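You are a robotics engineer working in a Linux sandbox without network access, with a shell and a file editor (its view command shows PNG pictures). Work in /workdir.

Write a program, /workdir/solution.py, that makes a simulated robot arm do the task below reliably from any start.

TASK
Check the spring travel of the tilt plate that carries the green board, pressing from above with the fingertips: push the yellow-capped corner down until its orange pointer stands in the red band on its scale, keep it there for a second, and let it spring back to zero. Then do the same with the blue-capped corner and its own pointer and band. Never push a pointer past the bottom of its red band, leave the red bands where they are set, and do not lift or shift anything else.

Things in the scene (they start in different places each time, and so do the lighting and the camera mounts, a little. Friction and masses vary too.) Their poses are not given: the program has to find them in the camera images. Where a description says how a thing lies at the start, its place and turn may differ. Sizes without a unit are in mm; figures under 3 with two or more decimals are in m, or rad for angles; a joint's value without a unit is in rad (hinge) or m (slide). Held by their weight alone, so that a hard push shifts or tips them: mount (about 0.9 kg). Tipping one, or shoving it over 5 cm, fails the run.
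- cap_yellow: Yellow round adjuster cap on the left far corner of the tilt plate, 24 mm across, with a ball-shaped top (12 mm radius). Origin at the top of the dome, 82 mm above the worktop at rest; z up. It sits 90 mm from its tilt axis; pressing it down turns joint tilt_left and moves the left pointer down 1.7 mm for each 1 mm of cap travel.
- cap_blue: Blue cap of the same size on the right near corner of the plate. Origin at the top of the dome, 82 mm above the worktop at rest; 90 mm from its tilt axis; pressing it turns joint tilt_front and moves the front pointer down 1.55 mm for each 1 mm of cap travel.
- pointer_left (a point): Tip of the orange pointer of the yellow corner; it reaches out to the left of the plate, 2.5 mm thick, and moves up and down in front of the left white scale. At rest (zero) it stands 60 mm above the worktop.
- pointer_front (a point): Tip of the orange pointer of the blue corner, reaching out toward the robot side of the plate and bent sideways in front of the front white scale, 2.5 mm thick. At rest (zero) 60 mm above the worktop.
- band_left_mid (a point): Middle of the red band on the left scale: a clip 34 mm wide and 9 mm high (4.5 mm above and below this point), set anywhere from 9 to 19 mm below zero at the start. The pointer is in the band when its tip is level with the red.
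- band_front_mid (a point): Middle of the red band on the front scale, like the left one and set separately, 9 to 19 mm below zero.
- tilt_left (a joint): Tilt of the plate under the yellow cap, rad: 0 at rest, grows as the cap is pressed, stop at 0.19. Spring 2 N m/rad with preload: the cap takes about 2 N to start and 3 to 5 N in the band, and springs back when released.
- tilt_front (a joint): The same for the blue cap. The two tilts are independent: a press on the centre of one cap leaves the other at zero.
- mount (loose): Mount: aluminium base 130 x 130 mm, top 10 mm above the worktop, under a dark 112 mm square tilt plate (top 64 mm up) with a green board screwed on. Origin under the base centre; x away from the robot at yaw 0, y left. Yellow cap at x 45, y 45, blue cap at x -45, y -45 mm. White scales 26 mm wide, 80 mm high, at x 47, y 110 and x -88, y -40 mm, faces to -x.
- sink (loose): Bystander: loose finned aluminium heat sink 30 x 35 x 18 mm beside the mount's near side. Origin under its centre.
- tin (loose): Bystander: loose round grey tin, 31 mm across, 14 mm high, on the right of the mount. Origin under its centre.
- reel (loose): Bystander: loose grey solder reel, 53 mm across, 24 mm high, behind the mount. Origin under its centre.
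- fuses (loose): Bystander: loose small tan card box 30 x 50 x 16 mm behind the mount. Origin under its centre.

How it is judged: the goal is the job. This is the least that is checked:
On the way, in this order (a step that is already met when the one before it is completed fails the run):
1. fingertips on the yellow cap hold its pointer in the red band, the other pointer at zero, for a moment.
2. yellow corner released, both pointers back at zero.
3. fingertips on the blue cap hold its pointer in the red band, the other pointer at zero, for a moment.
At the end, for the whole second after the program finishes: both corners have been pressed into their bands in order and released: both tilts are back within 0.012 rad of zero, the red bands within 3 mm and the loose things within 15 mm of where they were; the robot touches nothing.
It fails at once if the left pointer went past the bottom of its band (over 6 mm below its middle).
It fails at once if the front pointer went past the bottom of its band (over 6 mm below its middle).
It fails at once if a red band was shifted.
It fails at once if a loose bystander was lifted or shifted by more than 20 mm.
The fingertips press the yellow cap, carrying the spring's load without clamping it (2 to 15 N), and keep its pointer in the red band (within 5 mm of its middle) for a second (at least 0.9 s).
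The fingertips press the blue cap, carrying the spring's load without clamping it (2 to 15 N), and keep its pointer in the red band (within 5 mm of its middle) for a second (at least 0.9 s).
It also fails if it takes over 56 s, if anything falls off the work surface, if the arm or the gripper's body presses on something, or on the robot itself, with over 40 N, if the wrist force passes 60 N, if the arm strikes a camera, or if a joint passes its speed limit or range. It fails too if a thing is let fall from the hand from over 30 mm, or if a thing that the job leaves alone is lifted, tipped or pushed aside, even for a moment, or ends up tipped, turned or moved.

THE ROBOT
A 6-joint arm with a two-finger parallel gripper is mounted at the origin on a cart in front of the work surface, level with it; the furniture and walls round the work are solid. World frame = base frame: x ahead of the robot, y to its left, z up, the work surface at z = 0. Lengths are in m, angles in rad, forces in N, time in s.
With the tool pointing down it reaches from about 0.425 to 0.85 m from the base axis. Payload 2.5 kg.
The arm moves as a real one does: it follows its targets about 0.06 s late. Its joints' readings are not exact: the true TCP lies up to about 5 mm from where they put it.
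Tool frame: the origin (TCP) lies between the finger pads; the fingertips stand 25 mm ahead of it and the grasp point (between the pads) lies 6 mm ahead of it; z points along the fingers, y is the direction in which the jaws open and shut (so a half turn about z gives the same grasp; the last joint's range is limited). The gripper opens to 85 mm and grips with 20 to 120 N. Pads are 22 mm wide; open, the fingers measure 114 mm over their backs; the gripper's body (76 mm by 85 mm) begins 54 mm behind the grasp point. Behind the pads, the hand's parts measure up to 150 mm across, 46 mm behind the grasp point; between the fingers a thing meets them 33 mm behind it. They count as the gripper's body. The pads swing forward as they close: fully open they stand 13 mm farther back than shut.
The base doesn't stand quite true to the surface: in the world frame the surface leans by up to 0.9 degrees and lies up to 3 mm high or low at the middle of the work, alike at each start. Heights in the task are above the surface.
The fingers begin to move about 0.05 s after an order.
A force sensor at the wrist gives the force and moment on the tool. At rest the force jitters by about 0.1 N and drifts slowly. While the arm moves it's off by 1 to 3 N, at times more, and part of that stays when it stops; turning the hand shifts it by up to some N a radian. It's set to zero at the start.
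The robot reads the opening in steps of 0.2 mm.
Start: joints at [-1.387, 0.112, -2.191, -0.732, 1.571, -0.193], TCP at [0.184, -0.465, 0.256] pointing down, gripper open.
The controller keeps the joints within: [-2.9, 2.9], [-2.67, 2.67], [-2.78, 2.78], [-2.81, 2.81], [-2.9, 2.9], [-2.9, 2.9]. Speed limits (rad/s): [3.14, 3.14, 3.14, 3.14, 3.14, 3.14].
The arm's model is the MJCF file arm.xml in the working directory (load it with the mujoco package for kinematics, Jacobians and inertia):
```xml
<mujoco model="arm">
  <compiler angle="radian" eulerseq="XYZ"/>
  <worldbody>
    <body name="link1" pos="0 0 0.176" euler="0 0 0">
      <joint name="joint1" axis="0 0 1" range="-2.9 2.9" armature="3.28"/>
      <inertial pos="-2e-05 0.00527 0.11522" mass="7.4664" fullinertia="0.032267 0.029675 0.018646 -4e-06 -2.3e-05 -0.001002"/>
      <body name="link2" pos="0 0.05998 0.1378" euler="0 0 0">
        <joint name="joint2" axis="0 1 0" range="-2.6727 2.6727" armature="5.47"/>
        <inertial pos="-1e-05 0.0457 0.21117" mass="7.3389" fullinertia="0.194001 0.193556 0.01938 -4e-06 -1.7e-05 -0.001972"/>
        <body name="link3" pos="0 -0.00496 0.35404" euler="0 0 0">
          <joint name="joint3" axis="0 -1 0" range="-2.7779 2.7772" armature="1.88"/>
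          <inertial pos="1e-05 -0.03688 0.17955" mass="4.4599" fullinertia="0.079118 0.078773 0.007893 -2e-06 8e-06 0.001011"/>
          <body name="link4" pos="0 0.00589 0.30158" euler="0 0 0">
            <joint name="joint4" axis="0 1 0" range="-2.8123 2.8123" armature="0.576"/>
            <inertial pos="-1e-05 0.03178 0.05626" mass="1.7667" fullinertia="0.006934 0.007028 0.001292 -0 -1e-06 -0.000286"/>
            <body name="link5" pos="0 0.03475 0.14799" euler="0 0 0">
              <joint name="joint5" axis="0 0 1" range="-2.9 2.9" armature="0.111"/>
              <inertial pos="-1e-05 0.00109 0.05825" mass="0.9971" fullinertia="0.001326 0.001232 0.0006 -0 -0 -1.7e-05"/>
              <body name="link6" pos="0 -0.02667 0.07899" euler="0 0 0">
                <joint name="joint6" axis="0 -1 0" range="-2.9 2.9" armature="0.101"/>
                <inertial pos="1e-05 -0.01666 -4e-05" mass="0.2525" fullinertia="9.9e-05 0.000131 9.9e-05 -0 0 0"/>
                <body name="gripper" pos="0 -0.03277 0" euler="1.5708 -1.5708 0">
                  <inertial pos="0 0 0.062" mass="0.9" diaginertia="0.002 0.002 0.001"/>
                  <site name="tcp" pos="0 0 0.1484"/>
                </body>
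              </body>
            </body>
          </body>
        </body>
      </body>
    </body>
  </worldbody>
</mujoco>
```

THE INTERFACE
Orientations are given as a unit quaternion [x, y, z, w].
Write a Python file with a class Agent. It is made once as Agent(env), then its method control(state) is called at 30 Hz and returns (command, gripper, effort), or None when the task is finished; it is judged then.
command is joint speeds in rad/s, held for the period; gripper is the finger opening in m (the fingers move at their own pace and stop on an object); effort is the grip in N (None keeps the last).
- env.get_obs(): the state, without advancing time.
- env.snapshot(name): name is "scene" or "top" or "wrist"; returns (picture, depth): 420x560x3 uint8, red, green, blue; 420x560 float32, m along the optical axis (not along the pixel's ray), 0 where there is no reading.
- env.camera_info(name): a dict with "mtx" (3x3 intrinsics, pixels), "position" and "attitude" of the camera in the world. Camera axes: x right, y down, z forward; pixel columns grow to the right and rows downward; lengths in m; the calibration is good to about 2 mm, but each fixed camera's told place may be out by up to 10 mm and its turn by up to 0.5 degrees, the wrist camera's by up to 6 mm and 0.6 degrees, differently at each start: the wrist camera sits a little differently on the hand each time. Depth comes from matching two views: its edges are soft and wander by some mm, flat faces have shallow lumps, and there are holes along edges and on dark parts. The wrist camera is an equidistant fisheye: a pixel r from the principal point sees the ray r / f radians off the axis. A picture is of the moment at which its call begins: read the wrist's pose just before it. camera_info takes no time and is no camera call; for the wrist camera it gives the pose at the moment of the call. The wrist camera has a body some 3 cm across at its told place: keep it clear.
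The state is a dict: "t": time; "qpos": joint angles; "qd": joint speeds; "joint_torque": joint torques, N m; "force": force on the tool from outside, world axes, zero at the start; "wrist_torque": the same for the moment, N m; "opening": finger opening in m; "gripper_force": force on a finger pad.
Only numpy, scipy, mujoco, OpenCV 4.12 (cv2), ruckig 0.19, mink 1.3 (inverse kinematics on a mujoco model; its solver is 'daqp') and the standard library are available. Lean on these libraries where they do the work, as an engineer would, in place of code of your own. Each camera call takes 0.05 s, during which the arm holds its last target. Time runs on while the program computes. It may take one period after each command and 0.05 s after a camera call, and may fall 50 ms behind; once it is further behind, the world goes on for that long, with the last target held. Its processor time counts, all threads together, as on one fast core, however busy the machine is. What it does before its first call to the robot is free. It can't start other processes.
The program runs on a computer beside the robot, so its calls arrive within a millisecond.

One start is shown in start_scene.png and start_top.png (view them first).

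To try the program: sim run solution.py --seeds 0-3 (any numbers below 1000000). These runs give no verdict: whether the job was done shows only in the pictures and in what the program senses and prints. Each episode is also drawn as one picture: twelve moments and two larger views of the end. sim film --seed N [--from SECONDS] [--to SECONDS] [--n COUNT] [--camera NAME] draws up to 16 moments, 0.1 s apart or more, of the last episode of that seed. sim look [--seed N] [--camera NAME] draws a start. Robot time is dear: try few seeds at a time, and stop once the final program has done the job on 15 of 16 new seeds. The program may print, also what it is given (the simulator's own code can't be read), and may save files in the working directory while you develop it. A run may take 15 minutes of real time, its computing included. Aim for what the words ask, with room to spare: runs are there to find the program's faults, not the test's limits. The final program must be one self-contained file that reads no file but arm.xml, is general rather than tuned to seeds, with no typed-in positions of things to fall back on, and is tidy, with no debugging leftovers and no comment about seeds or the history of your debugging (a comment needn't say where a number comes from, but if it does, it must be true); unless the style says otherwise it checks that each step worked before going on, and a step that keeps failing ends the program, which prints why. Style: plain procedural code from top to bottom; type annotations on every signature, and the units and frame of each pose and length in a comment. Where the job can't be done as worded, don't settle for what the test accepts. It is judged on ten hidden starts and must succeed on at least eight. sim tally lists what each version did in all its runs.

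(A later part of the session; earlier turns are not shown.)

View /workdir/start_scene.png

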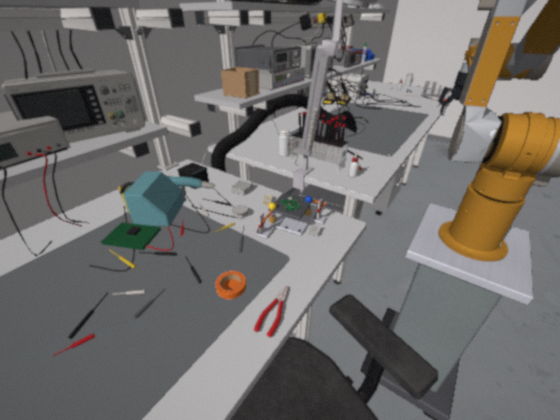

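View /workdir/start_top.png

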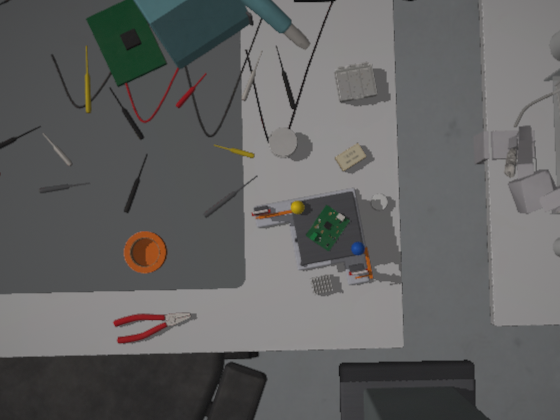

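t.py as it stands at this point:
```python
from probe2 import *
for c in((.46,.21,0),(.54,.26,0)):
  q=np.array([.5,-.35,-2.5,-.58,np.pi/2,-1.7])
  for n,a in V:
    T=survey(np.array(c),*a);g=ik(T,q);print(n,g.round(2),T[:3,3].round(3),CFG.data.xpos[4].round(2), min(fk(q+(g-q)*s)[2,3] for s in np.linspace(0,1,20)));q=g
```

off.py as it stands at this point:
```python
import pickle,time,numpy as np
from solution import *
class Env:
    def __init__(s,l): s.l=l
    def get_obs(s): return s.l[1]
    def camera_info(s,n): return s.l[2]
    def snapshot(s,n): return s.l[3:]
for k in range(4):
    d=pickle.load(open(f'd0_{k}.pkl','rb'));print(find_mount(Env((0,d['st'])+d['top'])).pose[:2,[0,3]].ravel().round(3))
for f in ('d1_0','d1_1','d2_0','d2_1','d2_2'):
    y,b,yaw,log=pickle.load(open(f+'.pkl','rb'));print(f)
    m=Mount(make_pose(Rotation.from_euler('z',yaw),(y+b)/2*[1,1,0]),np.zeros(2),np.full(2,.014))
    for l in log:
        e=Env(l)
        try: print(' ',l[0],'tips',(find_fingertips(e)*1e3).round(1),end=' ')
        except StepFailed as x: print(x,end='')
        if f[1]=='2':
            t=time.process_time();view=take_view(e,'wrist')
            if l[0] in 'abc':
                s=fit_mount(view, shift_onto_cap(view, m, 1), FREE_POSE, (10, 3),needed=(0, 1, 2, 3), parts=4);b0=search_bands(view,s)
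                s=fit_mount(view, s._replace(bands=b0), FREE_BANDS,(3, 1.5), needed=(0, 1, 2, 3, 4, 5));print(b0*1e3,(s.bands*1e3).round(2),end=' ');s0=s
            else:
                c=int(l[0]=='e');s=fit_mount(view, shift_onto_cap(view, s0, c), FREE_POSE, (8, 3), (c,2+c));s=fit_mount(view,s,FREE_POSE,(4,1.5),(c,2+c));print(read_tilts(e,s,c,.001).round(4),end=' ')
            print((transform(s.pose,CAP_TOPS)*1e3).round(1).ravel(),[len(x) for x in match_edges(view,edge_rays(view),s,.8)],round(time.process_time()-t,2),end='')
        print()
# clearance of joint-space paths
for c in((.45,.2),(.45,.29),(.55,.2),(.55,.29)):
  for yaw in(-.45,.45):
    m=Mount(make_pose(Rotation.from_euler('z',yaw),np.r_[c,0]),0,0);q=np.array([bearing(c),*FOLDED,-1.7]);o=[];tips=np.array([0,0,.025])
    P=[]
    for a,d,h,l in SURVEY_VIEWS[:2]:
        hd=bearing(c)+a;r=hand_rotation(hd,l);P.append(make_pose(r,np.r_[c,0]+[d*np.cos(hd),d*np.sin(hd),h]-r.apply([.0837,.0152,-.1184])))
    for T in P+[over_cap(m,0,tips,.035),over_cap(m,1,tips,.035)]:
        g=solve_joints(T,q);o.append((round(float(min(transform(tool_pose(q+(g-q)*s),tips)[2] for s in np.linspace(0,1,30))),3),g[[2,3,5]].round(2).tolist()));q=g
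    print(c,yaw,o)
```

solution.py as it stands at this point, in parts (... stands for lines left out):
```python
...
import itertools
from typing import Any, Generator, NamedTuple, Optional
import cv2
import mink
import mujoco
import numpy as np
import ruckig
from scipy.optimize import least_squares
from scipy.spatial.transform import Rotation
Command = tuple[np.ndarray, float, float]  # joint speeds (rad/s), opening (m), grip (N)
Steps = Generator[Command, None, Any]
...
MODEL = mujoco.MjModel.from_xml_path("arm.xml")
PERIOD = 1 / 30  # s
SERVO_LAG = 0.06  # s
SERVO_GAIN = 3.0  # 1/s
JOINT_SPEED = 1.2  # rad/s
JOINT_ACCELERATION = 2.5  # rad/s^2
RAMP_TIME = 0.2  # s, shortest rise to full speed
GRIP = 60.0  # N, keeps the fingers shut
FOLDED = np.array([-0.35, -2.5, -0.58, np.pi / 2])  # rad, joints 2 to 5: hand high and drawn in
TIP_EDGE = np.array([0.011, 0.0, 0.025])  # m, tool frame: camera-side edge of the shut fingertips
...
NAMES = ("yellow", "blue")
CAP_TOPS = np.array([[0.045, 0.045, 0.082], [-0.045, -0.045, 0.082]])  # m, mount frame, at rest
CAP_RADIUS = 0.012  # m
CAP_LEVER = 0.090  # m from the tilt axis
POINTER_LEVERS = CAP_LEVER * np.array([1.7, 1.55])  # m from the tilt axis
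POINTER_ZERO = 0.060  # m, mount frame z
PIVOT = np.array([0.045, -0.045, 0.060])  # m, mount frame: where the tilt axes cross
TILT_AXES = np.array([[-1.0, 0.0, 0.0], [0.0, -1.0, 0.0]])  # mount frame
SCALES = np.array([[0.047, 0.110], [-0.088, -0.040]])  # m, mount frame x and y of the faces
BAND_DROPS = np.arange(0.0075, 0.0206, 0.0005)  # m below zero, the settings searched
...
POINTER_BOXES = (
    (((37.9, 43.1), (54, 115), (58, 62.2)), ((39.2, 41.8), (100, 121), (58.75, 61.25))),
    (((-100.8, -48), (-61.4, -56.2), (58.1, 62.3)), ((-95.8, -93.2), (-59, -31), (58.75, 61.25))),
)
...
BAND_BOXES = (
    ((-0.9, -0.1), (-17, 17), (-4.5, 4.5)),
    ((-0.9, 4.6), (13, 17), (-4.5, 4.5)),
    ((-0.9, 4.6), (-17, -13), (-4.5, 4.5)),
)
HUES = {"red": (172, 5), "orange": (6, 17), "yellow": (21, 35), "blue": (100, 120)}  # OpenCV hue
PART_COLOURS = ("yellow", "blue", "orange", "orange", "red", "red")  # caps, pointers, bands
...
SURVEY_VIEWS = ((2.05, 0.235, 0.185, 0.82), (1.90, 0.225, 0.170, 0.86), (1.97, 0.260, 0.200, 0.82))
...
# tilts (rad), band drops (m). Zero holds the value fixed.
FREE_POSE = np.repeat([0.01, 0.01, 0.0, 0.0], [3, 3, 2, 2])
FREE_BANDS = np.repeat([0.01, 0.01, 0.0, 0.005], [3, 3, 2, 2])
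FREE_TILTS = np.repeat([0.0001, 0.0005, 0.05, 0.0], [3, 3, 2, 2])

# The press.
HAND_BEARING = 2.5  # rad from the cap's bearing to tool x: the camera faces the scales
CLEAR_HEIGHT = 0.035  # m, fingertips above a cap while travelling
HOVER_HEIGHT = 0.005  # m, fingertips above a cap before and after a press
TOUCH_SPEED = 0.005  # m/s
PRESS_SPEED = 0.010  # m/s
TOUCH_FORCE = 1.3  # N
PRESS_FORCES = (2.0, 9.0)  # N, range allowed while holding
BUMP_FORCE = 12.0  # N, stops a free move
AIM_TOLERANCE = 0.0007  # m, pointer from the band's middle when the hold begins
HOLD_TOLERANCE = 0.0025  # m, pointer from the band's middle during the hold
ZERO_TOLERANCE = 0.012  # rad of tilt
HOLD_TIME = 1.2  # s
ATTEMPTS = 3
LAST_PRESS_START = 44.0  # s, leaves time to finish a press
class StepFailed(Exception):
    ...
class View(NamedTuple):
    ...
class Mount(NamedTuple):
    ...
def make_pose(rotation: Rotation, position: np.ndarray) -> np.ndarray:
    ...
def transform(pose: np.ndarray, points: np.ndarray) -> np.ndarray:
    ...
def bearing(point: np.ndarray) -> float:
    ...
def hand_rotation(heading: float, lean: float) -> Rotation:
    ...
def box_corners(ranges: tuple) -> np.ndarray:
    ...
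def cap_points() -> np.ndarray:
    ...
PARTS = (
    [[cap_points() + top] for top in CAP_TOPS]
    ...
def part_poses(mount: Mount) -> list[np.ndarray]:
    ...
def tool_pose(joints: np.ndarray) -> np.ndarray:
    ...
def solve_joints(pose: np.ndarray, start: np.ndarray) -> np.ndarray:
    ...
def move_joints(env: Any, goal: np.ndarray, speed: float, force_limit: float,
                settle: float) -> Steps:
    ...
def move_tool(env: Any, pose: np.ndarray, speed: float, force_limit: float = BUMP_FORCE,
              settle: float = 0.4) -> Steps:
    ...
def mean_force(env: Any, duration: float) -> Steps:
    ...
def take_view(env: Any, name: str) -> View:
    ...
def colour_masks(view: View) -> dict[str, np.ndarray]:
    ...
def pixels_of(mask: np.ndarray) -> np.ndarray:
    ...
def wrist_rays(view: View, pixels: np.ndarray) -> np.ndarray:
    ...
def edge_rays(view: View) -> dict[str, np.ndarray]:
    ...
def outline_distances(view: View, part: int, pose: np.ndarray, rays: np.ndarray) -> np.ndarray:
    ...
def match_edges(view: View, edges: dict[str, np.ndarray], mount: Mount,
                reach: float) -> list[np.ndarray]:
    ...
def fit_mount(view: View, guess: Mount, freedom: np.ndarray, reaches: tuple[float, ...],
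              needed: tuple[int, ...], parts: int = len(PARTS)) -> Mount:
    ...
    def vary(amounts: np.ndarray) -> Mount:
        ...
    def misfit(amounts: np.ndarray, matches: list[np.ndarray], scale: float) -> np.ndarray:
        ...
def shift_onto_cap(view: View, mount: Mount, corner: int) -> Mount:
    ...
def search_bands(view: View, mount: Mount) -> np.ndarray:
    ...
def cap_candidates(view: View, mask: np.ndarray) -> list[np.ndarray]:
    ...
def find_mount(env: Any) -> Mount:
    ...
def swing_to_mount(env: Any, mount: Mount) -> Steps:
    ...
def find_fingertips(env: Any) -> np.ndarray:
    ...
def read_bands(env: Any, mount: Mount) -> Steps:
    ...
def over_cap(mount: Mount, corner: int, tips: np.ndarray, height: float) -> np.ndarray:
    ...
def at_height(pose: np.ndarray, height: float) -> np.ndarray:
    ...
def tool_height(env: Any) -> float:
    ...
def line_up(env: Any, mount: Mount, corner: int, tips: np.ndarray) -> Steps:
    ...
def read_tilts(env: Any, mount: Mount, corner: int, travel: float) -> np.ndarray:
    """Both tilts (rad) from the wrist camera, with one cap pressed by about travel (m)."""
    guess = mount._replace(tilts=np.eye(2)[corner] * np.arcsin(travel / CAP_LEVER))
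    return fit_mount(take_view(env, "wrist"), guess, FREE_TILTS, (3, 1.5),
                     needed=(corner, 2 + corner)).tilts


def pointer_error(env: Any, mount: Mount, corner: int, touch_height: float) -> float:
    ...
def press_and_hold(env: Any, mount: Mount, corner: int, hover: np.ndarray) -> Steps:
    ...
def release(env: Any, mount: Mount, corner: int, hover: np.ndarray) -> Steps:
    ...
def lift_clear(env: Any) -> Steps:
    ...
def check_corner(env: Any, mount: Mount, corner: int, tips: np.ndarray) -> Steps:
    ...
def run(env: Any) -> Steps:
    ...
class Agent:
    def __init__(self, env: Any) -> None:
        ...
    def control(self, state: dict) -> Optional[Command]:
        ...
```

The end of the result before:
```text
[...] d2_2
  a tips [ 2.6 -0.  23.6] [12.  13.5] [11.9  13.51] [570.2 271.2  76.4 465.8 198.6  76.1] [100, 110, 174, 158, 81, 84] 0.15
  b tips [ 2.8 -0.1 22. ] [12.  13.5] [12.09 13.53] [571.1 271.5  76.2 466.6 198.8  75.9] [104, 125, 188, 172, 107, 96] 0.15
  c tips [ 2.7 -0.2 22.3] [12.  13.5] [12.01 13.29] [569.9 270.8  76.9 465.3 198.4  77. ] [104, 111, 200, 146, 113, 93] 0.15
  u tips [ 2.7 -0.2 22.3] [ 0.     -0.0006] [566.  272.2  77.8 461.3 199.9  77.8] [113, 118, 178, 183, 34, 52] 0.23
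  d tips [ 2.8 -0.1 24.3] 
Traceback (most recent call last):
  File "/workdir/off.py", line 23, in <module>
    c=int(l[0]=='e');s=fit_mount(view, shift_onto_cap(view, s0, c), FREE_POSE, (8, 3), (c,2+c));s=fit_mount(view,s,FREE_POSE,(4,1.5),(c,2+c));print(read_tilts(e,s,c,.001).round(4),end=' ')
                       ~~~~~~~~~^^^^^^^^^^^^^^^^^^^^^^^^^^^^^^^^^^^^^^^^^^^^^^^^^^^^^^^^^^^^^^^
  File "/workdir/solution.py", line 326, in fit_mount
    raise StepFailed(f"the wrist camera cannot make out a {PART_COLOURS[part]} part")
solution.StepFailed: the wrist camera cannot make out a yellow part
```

```bash
cd /workdir; cat > t.py <<'E'
import pickle
from solution import *
exec(open('off.py').read().split('for k in')[0])
y,b,yaw,log=pickle.load(open('d2_2.pkl','rb'))
m=Mount(make_pose(Rotation.from_euler('z',yaw),(y+b)/2*[1,1,0]),np.zeros(2),np.full(2,.014))
o=[]
for l in log[3:]:
    v=take_view(Env(l),'wrist');M=colour_masks(v)
    o.append(np.vstack([v.picture,np.dstack([M['red']|M['yellow'],M['orange']|M['yellow'],M['blue']]).astype(np.uint8)*255]))
    try: print((transform(shift_onto_cap(v,m,0).pose,CAP_TOPS)*1e3).round(1))
    except Exception as e:print(e)
cv2.imwrite('a.png',np.hstack(o)[...,::-1])
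E
python t.py
```

View /workdir/a.png

```text
[[565.3 272.8  78.3]
 [460.4 200.7  78.3]]
[[560.8 273.   75.9]
 [455.9 200.9  75.9]]
the wrist camera does not see the yellow cap
```

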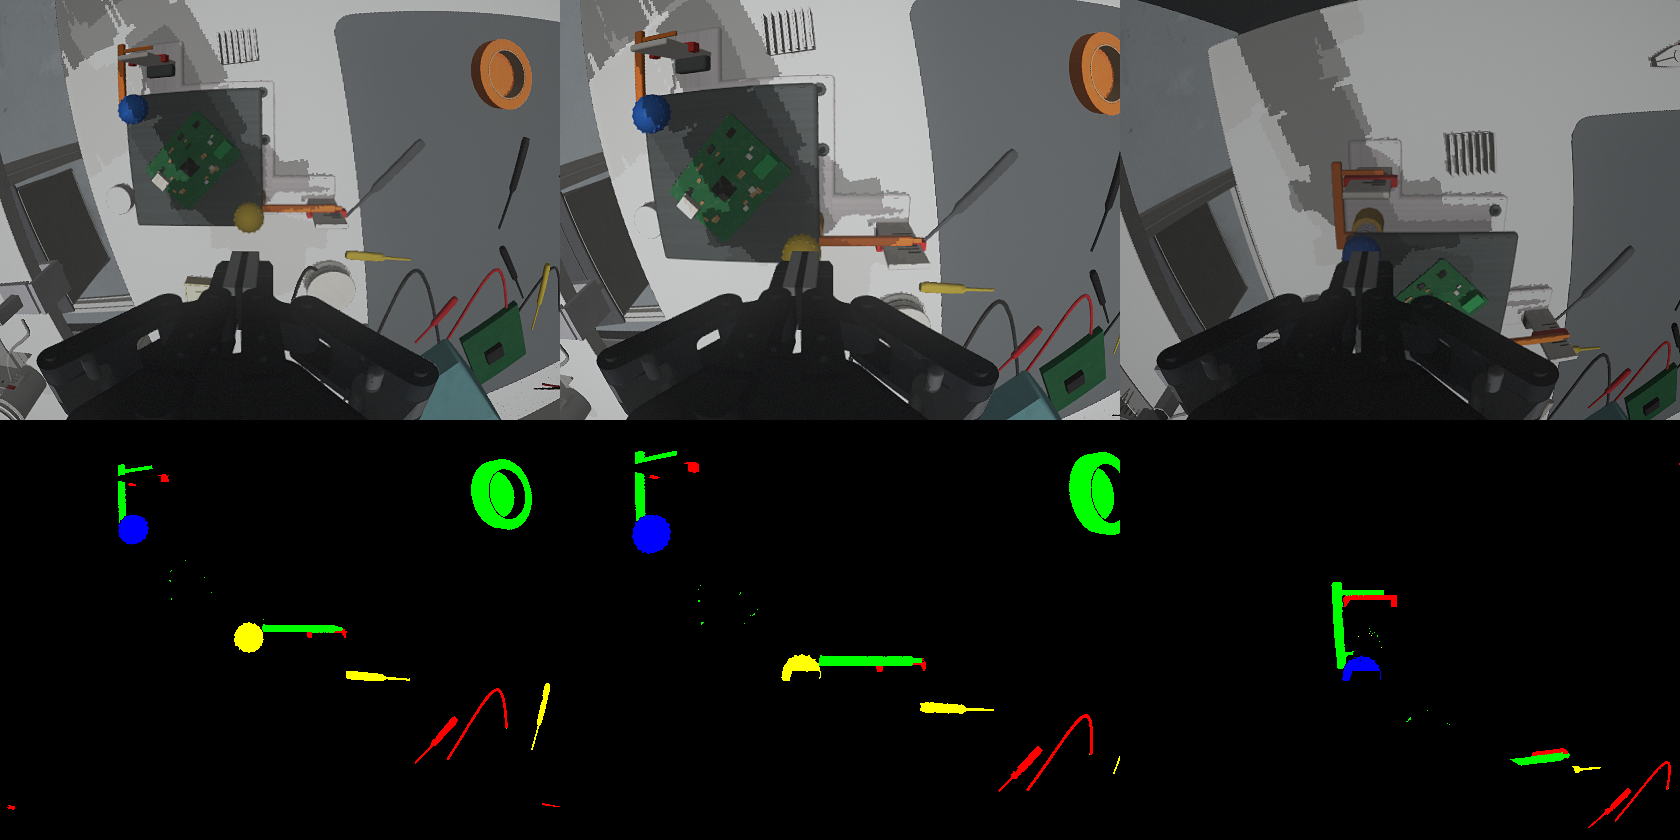

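```bash
cd /workdir; sed -i 's/^CLEAR_HEIGHT = 0.035/CLEAR_HEIGHT = 0.050/; s/^HOVER_HEIGHT = 0.005/HOVER_HEIGHT = 0.012/; s/needed=(corner, 2 + corner)).tilts/needed=(2 + corner,)).tilts/' solution.py
sed -i "s/c=int(l\[0\]=='e');/c=int(l[0]=='e');s0=s;/; s/shift_onto_cap(view, s0, c)/shift_onto_cap(view, s0, c) if l[0]=='u' else s0/" off.py; OMP_NUM_THREADS=1 python off.py | tail -11
cat > tail.txt <<'E'

import pickle, glob
LOG={'s':[],'v':[],'f':[]}
_tv,_fm,_pe,_ff,_ph=take_view,fit_mount,pointer_error,find_fingertips,press_and_hold
def take_view(env,name):
    s=env.get_obs();v=_tv(env,name);LOG['v'].append((s,tuple(v)));return v
def fit_mount(view,guess,freedom,*a,**k):
    m=_fm(view,guess,freedom,*a,**k);LOG['f'].append((len(LOG['v'])-1,tuple(guess),tuple(m),freedom));return m
def find_fingertips(env):
    t=_ff(env);print(' tips',(t*1e3).round(1));LOG['tips']=t;return t
def pointer_error(env,mount,corner,th):
    s=env.get_obs();kin=(th-tool_height(env))*POINTER_LEVERS[corner]/CAP_LEVER-mount.bands[corner]
    e=_pe(env,mount,corner,th);top=transform(mount.pose,CAP_TOPS[corner]);tp=transform(tool_pose(s['qpos']),LOG['tips'])
    print('  t %.1f vis %+.2f kin %+.2f other %.4f touchgap %.2f'%(s['t'],e*1e3,kin*1e3,LOG['f'][-1][2][1][1-corner],(th-LOG['tips'][2]-top[2])*1e3),((tp-top)[:2]*1e3).round(1));return e
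_A=Agent
class Agent(_A):
    def control(self,state):
        c=_A.control(self,state);LOG['s'].append(state)
        if c is None:
            n=len(glob.glob('log_*'));pickle.dump(LOG,open('log_%d.pkl'%n,'wb'));print(' log',n)
        return c
E
cat solution.py tail.txt > dev.py; sim run dev.py --seeds 3-4
```

```text
  u tips [ 2.7 -0.2 22.3] [ 0.     -0.0006] [566.  272.2  77.8 461.3 199.9  77.8] [113, 118, 178, 183, 34, 52] 0.19
  d tips [ 2.8 -0.1 24.3] [ 0.0005 -0.0004] [566.  272.8  78.1 461.4 200.3  77.7] [84, 153, 220, 227, 40, 60] 0.18
  e tips [ 2.6 -0.1 24.7] [0.     0.0015] [565.7 273.8  78.  460.9 201.5  78.8] [0, 89, 136, 281, 46, 83] 0.19
(0.45, 0.2) -0.45 [(0.148, [-2.56, -2.01, -1.85]), (0.14, [-2.47, -1.64, -1.63]), (0.099, [-2.12, -1.09, -2.67]), (0.116, [-2.56, -1.35, -2.72])]
(0.45, 0.2) 0.45 [(0.148, [-2.56, -2.01, -1.85]), (0.14, [-2.47, -1.64, -1.63]), (0.101, [-2.19, -1.13, -2.68]), (0.116, [-2.49, -1.31, -2.71])]
(0.45, 0.29) -0.45 [(0.148, [-2.42, -1.9, -1.88]), (0.14, [-2.33, -1.57, -1.67]), (0.1, [-1.97, -1.01, -2.66]), (0.116, [-2.41, -1.26, -2.7])]
(0.45, 0.29) 0.45 [(0.148, [-2.42, -1.9, -1.88]), (0.14, [-2.33, -1.57, -1.67]), (0.101, [-2.01, -1.03, -2.66]), (0.116, [-2.37, -1.23, -2.7])]
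(0.55, 0.2) -0.45 [(0.148, [-2.26, -1.78, -1.92]), (0.14, [-2.17, -1.48, -1.7]), (0.1, [-1.77, -0.9, -2.65]), (0.116, [-2.25, -1.16, -2.68])]
(0.55, 0.2) 0.45 [(0.148, [-2.26, -1.78, -1.92]), (0.14, [-2.17, -1.48, -1.7]), (0.102, [-1.86, -0.94, -2.65]), (0.117, [-2.15, -1.11, -2.68])]
(0.55, 0.29) -0.45 [(0.148, [-2.14, -1.7, -1.94]), (0.14, [-2.05, -1.41, -1.73]), (0.1, [-1.62, -0.82, -2.64]), (0.116, [-2.11, -1.09, -2.67])]
(0.55, 0.29) 0.45 [(0.148, [-2.14, -1.7, -1.94]), (0.14, [-2.05, -1.41, -1.73]), (0.101, [-1.69, -0.85, -2.64]), (0.117, [-2.05, -1.05, -2.67])]
seed 3: ran (34.12 s, 0.32 s of it while the program computed)
  peaks (forces smoothed over 0.04 s; joint_speed as a share of its limit): {'wrist_N': 8.19, 'joint_speed': 0.38}
  printed:
     tips [ 2.2  0.  16.9]
    bands: left 9.1 mm, front 19.1 mm below zero
      t 14.2 vis -3.21 kin -2.46 other 0.0016 touchgap 3.91 [-0.3 -0.1]
      t 15.3 vis -0.09 kin +0.86 other 0.0017 touchgap 3.91 [ 0.1 -0.4]
      t 15.7 vis -0.28 kin +0.62 other 0.0021 touchgap 3.91 [ 0.3 -0.3]
      t 16.0 vis -0.29 kin +0.61 other 0.0021 touchgap 3.91 [ 0.3 -0.1]
      t 16.4 vis -0.31 kin +0.56 other 0.0018 touchgap 3.91 [ 0.3 -0. ]
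      t 16.8 vis -0.26 kin +0.55 other 0.0017 touchgap 3.91 [0.3 0.1]
    yellow: held 1.5 s with 3.0 N, pointer -0.3 mm below the band's middle
    yellow: released, both pointers back at zero
      t 26.7 vis -3.83 kin -3.14 other 0.0018 touchgap 3.47 [ 0.  -0.2]
      t 27.9 vis -0.27 kin +0.60 other 0.0027 touchgap 3.47 [ 0.1 -0.1]
      t 28.2 vis -0.26 kin +0.60 other 0.0025 touchgap 3.47 [ 0.1 -0.1]
      t 28.6 vis -0.27 kin +0.60 other 0.0026 touchgap 3.47 [ 0.1 -0.2]
      t 28.9 vis -0.28 kin +0.59 other 0.0026 touchgap 3.47 [ 0.1 -0.2]
      t 29.3 vis -0.27 kin +0.61 other 0.0028 touchgap 3.47 [ 0.1 -0.2]
    blue: held 1.4 s with 5.6 N, pointer -0.3 mm below the band's middle
    blue: released, both pointers back at zero
    done: both corners checked
     log 0
seed 4: ran (33.73 s, 0.27 s of it while the program computed)
  peaks (forces smoothed over 0.04 s; joint_speed as a share of its limit): {'wrist_N': 7.91, 'joint_speed': 0.38}
  printed:
     tips [ 2.5 -0.1 23.8]
    bands: left 11.9 mm, front 13.4 mm below zero
      t 14.3 vis -3.47 kin -2.44 other 0.0015 touchgap 4.04 [-0.3 -0.4]
      t 15.4 vis +0.38 kin +1.44 other 0.0037 touchgap 4.04 [-0.2 -0.5]
      t 15.8 vis +0.01 kin +1.09 other 0.0031 touchgap 4.04 [ 0.2 -0.5]
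      t 16.2 vis +0.19 kin +1.17 other 0.0036 touchgap 4.04 [ 0.4 -0.5]
      t 16.6 vis +0.20 kin +1.26 other 0.0039 touchgap 4.04 [ 0.4 -0.3]
      t 16.9 vis +0.23 kin +1.24 other 0.0039 touchgap 4.04 [ 0.4 -0.3]
    yellow: held 1.5 s with 4.0 N, pointer +0.2 mm below the band's middle
    yellow: released, both pointers back at zero
      t 26.6 vis -3.40 kin -3.18 other 0.0016 touchgap 3.33 [ 0.2 -0.1]
      t 27.7 vis +0.11 kin +0.17 other 0.0024 touchgap 3.33 [ 0.2 -0.2]
      t 28.1 vis +0.14 kin +0.16 other 0.0023 touchgap 3.33 [ 0.2 -0.2]
      t 28.4 vis +0.03 kin +0.18 other 0.0021 touchgap 3.33 [ 0.2 -0.2]
      t 28.8 vis +0.12 kin +0.18 other 0.0024 touchgap 3.33 [ 0.2 -0.2]
      t 29.1 vis +0.06 kin +0.17 other 0.0023 touchgap 3.33 [ 0.2 -0.2]
    blue: held 1.4 s with 5.2 N, pointer +0.1 mm below the band's middle
    blue: released, both pointers back at zero
    done: both corners checked
     log 1
seed 3 drawn, picture: /workdir/pics/film_11_3.png
seed 4 drawn, picture: /workdir/pics/film_11_4.png
2 run
```

```bash
cd /workdir; cat > ana.py <<'E'
import sys,pickle
from solution import *
def plot(L):
    S=L['s'];t=np.array([s['t'] for s in S]);F=np.array([s['force'] for s in S]);z=np.array([tool_pose(s['qpos'])[2,3] for s in S])
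    im=np.full((420,2000,3),255,np.uint8)
    for k in range(-4,11,2):cv2.line(im,(0,300-k*28),(2000,300-k*28),(220,)*3);cv2.putText(im,str(k),(0,300-k*28),0,.4,0)
    for k in range(0,36,2):cv2.putText(im,str(k),(k*56,415),0,.4,0)
    for y,c in((F[:,0],(0,0,255)),(F[:,1],(0,160,0)),(F[:,2],(255,0,0)),((z-z.min())*400-4,(0,0,0))):
        cv2.polylines(im,[np.c_[t*56,300-y*28].astype(np.int32)],False,c,1,cv2.LINE_AA)
    return im
def over(L,j,corner):
    vi,g,m,fr=L['f'][j];v=View(*L['v'][vi][1]);m=Mount(*m);im=cv2.resize(v.picture[...,::-1],None,fx=5,fy=5,interpolation=0);U=[]
    for p,T in enumerate(part_poses(m)):
        for P in PARTS[p]:
            P=transform(np.linalg.solve(v.camera,T),P);r=np.linalg.norm(P[:,:2],axis=1,keepdims=True);uv=(P[:,:2]/r*np.arctan2(r,P[:,2:])*v.mtx[0,0]+v.mtx[:2,2]+.5)*5-.5
            cv2.polylines(im,[np.round(cv2.convexHull(uv.astype(np.float32))*4).astype(np.int32)],True,(0,255,0),1,cv2.LINE_AA,2)
            if p%2==corner:U.append(uv)
    u=np.vstack(U);c=(u.max(0)+u.min(0))/2;return cv2.getRectSubPix(im,(1000,640),(float(c[0]),float(c[1])))
if __name__=='__main__':
  Ls=[pickle.load(open(f'log_{k}.pkl','rb')) for k in sys.argv[1:]]
  cv2.imwrite('a.png',np.vstack([plot(L) for L in Ls]))
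  cv2.imwrite('b.png',np.vstack([np.hstack([over(L,[j for j,f in enumerate(L['f']) if f[2][1][c]>.04][-1],c) for c in(0,1)]) for L in Ls]))
E
python ana.py 0 1
```

View /workdir/a.png

View /workdir/b.png

View /workdir/pics/film_11_3.png

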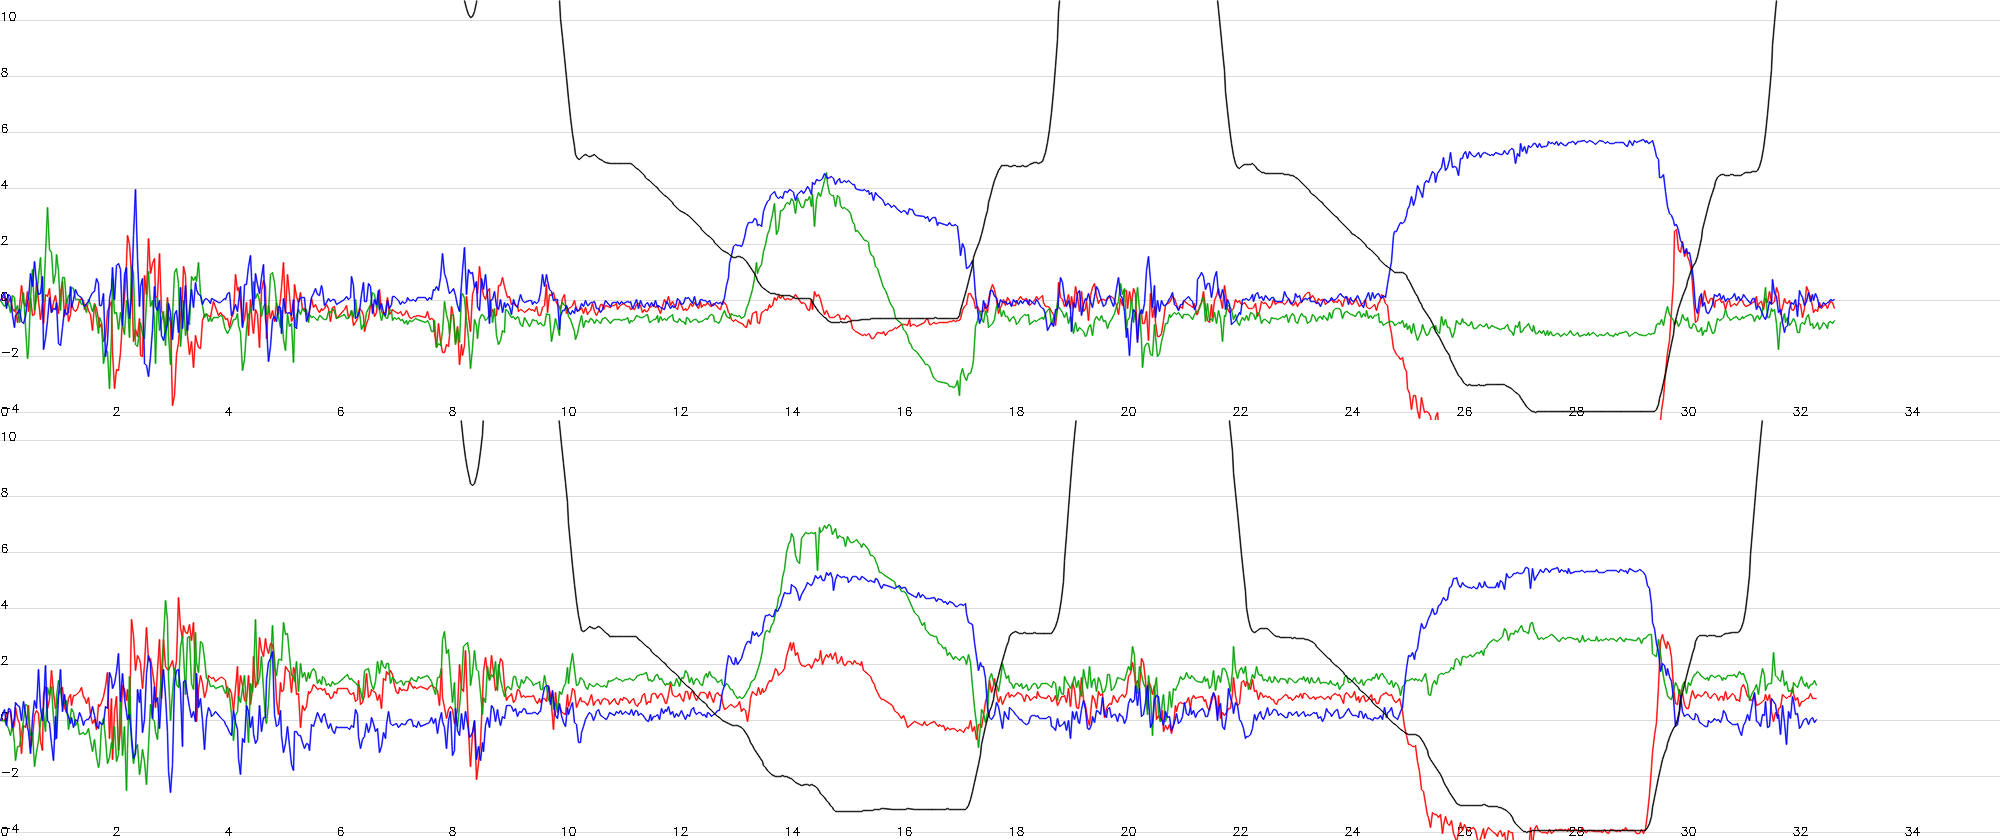

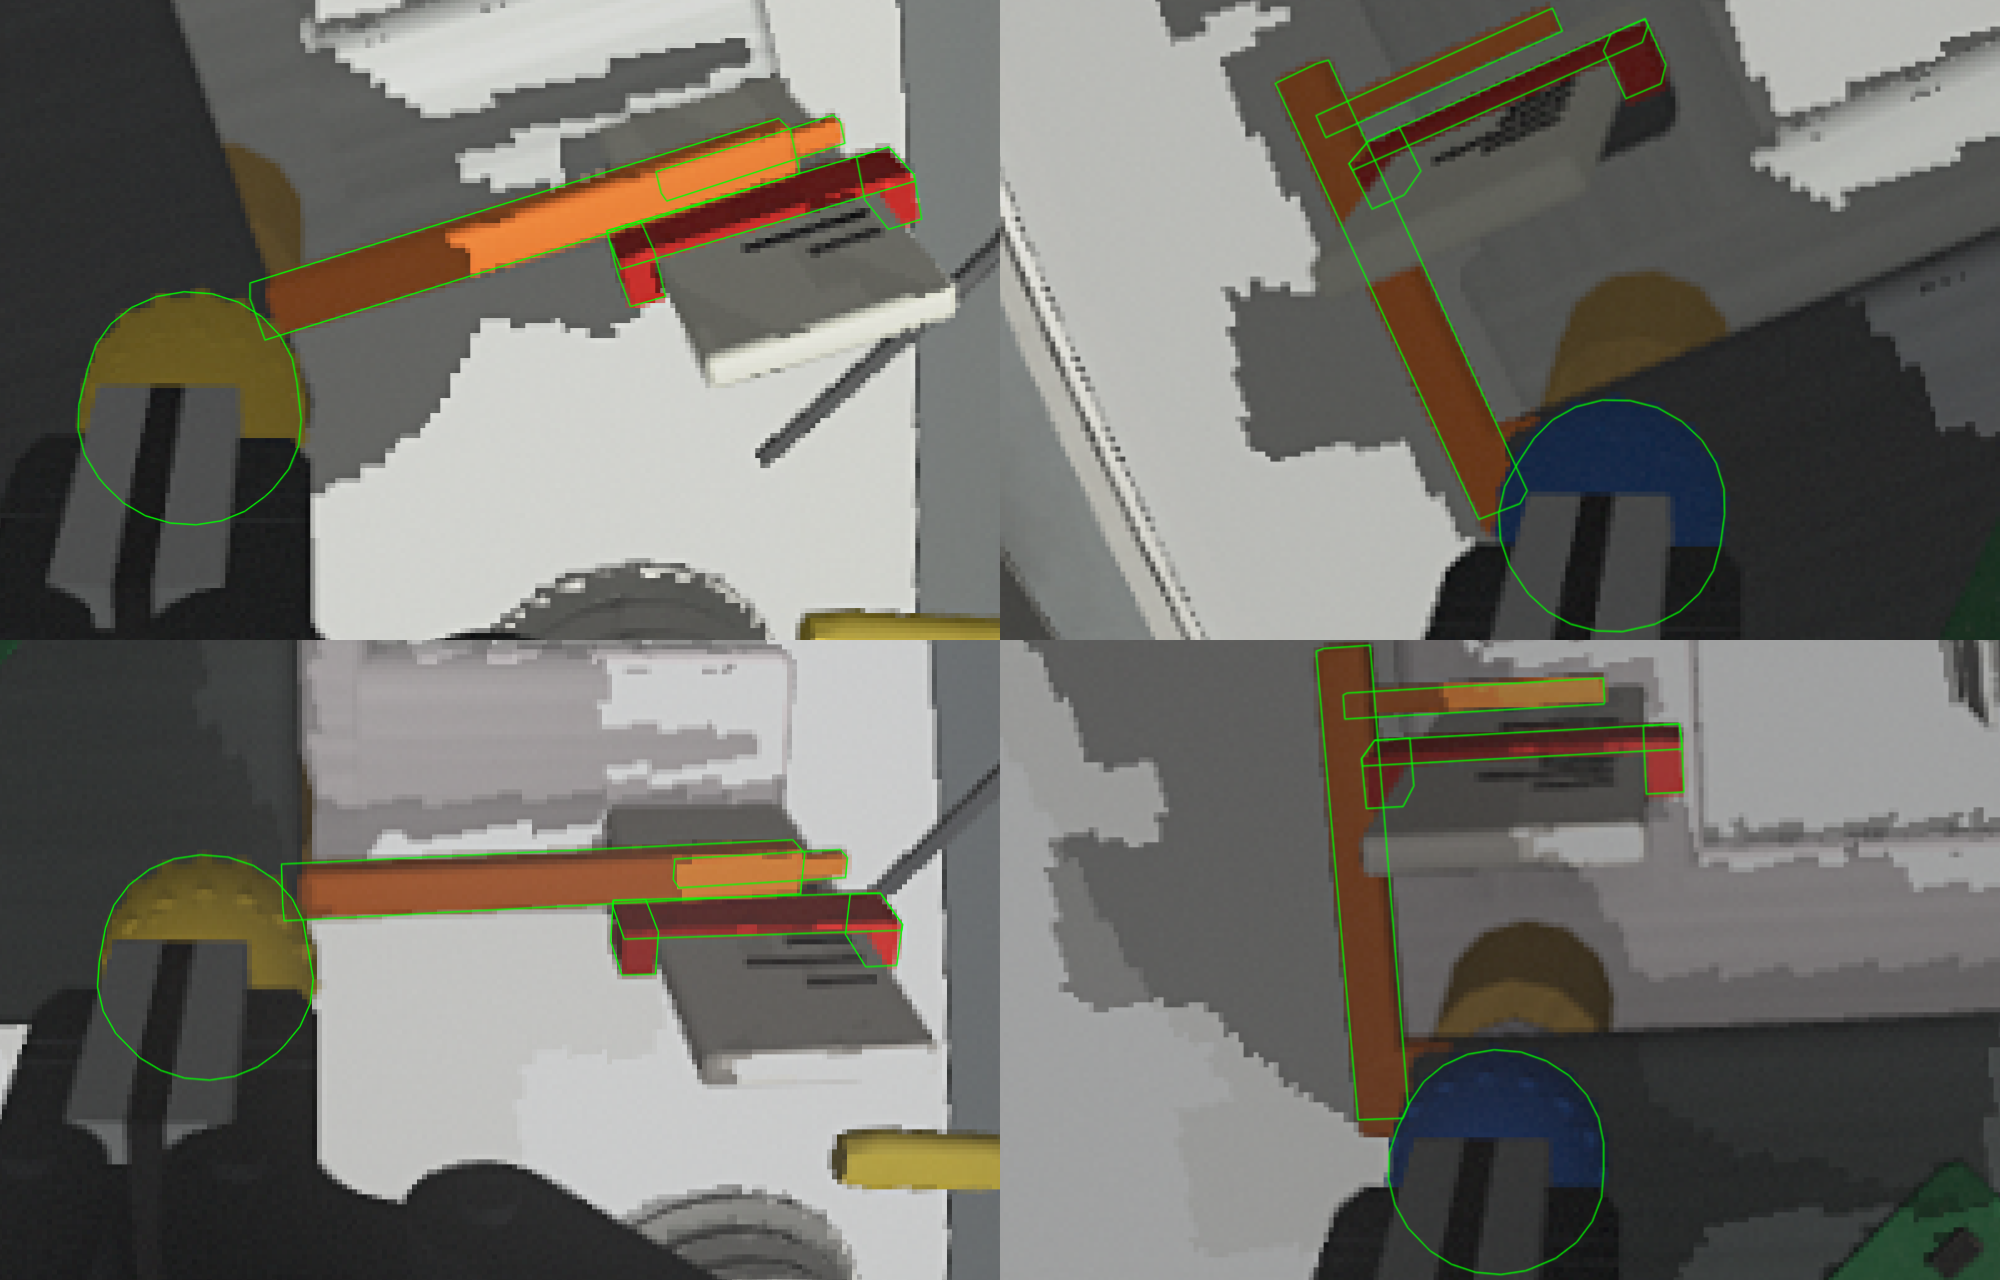

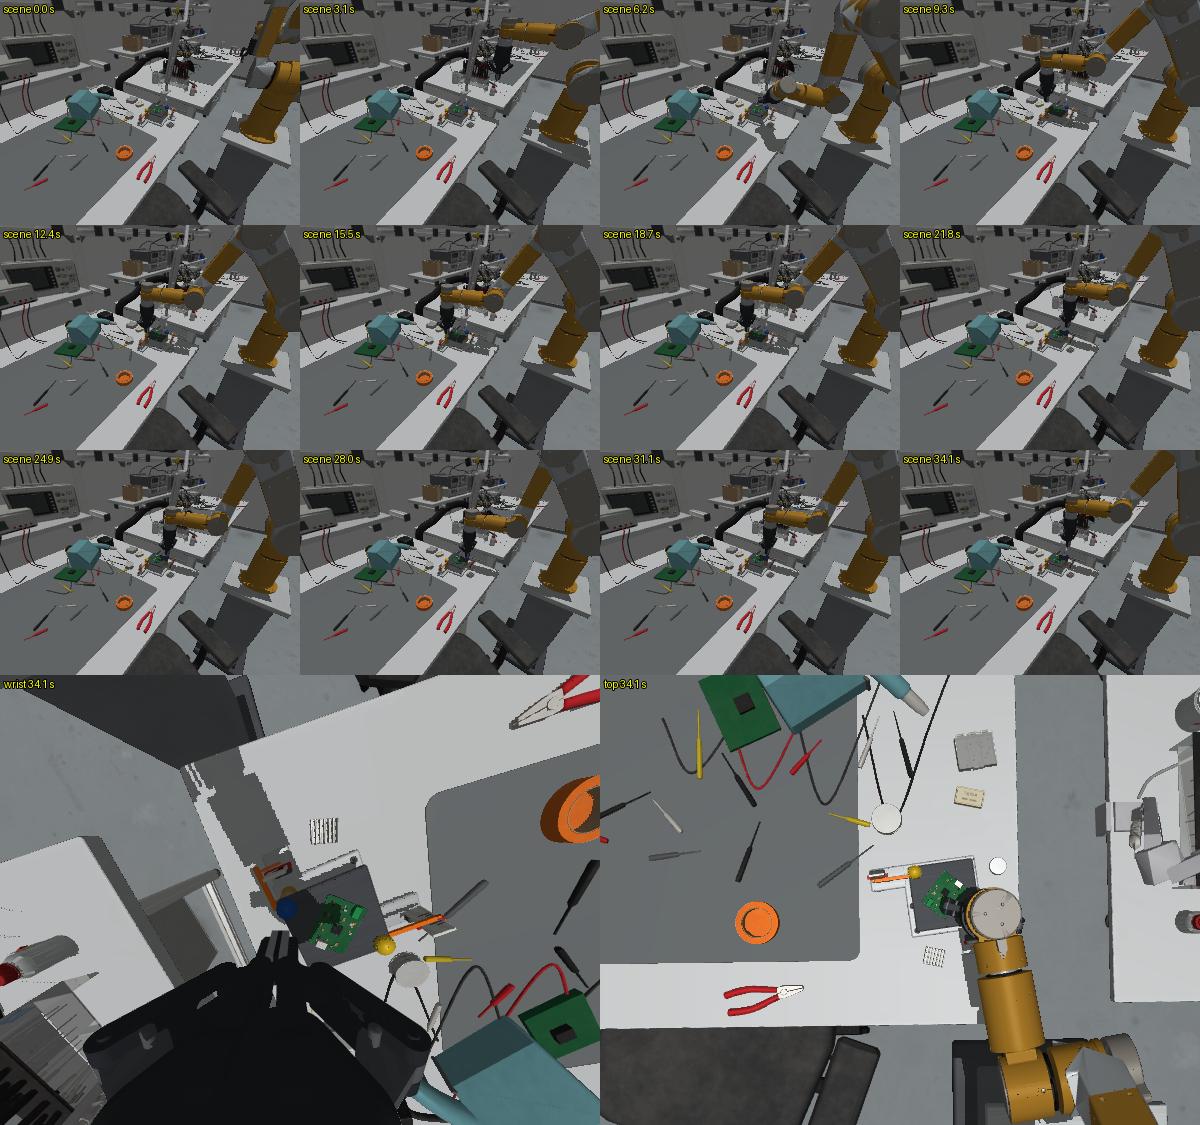

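```bash
cd /workdir; cat > t.py <<'E'
import pickle,solution
from solution import *
for k in (0,1):
  L=pickle.load(open(f'log_{k}.pkl','rb'))
  for c in(0,1):
    j=[j for j,f in enumerate(L['f']) if f[2][1][c]>.04][-1];vi,g,m,fr=L['f'][j];v=View(*L['v'][vi][1]);g=Mount(*g);E=edge_rays(v);print(k,c,'kin',g.tilts[c].round(4))
    for z in(.062,.058,.054,.05,.046,.042):
        solution.PIVOT[2]=z;r=fit_mount(v,g,FREE_TILTS,(3,1.5),());M=match_edges(v,E,r,1.5);P=part_poses(r)
        print('  ',z,r.tilts.round(4),[round(float(np.mean(abs(outline_distances(v,p,P[p],M[p])))),3) for p in(c,2+c,4+c)],((r.pose-g.pose)[:3,3]*1e3).round(2))
  f=[f for f in L['f'] if f[3][0]>.001];print([ (transform(x[2][0],CAP_TOPS)*1e3).round(1).ravel().tolist() for x in f[-4:]])
E
python t.py
```

```text
0 0 kin 0.0629
   0.062 [0.0575 0.0023] [0.604, 0.33, 0.335] [ 0.05  0.18 -0.  ]
   0.058 [0.0576 0.0011] [0.551, 0.33, 0.323] [0.07 0.11 0.01]
   0.054 [ 0.0576 -0.0002] [0.531, 0.332, 0.323] [0.08 0.04 0.02]
   0.05 [ 0.0576 -0.0015] [0.55, 0.34, 0.328] [ 0.08 -0.03  0.02]
   0.046 [ 0.0575 -0.0029] [0.583, 0.356, 0.348] [ 0.08 -0.1   0.03]
   0.042 [ 0.0572 -0.0042] [0.654, 0.369, 0.384] [ 0.06 -0.16  0.03]
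0 1 kin 0.1414
   0.062 [0.0046 0.135 ] [0.628, 0.522, 0.56] [-0.22  0.05  0.01]
   0.058 [0.0012 0.135 ] [0.534, 0.337, 0.408] [-0.07  0.05  0.03]
   0.054 [-0.0019  0.1334] [0.509, 0.316, 0.361] [0.14 0.1  0.  ]
   0.05 [-0.005   0.1296] [0.569, 0.517, 0.452] [ 0.29  0.2  -0.04]
   0.046 [-0.0097  0.1293] [0.882, 0.39, 0.39] [ 0.2   0.21 -0.02]
   0.042 [-0.0162  0.1355] [0.763, 0.369, 0.349] [0.09 0.11 0.04]
[[557.9, 277.1, 85.4, 479.4, 176.9, 85.3], [558.1, 277.4, 85.4, 479.6, 177.1, 85.1], [558.3, 277.6, 84.1, 479.6, 177.5, 84.5], [558.4, 277.9, 84.1, 479.8, 177.9, 84.5]]
1 0 kin 0.0861
   0.062 [0.0792 0.0053] [0.666, 0.363, 0.349] [ 0.04  0.24 -0.04]
   0.058 [0.0797 0.0027] [0.605, 0.36, 0.298] [ 0.06  0.16 -0.03]
   0.054 [0.0799 0.0004] [0.567, 0.369, 0.303] [ 0.05  0.04 -0.03]
   0.05 [ 0.0799 -0.0019] [0.572, 0.384, 0.305] [ 0.02 -0.07 -0.04]
   0.046 [ 0.0797 -0.0043] [0.65, 0.404, 0.307] [-0.02 -0.16 -0.04]
   0.042 [ 0.0797 -0.007 ] [0.711, 0.437, 0.306] [-0.06 -0.22 -0.03]
1 1 kin 0.0974
   0.062 [0.0036 0.0993] [0.5, 0.459, 0.352] [-0.13  0.01  0.04]
   0.058 [0.0012 0.0935] [0.502, 0.355, 0.321] [-0.04  0.06  0.03]
   0.054 [-0.0005  0.0862] [0.499, 0.332, 0.364] [ 0.07  0.12 -0.  ]
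   0.05 [-0.0017  0.0783] [0.494, 0.368, 0.409] [ 0.15  0.21 -0.03]
   0.046 [-0.0026  0.0712] [0.487, 0.444, 0.465] [ 0.21  0.29 -0.05]
   0.042 [-0.0032  0.0648] [0.481, 0.537, 0.491] [ 0.25  0.36 -0.06]
[[566.0, 272.8, 78.0, 461.4, 200.4, 78.1], [566.0, 273.2, 78.3, 461.4, 200.6, 78.0], [565.8, 273.6, 77.1, 461.2, 201.2, 77.8], [566.1, 273.7, 77.2, 461.3, 201.4, 78.1]]
```

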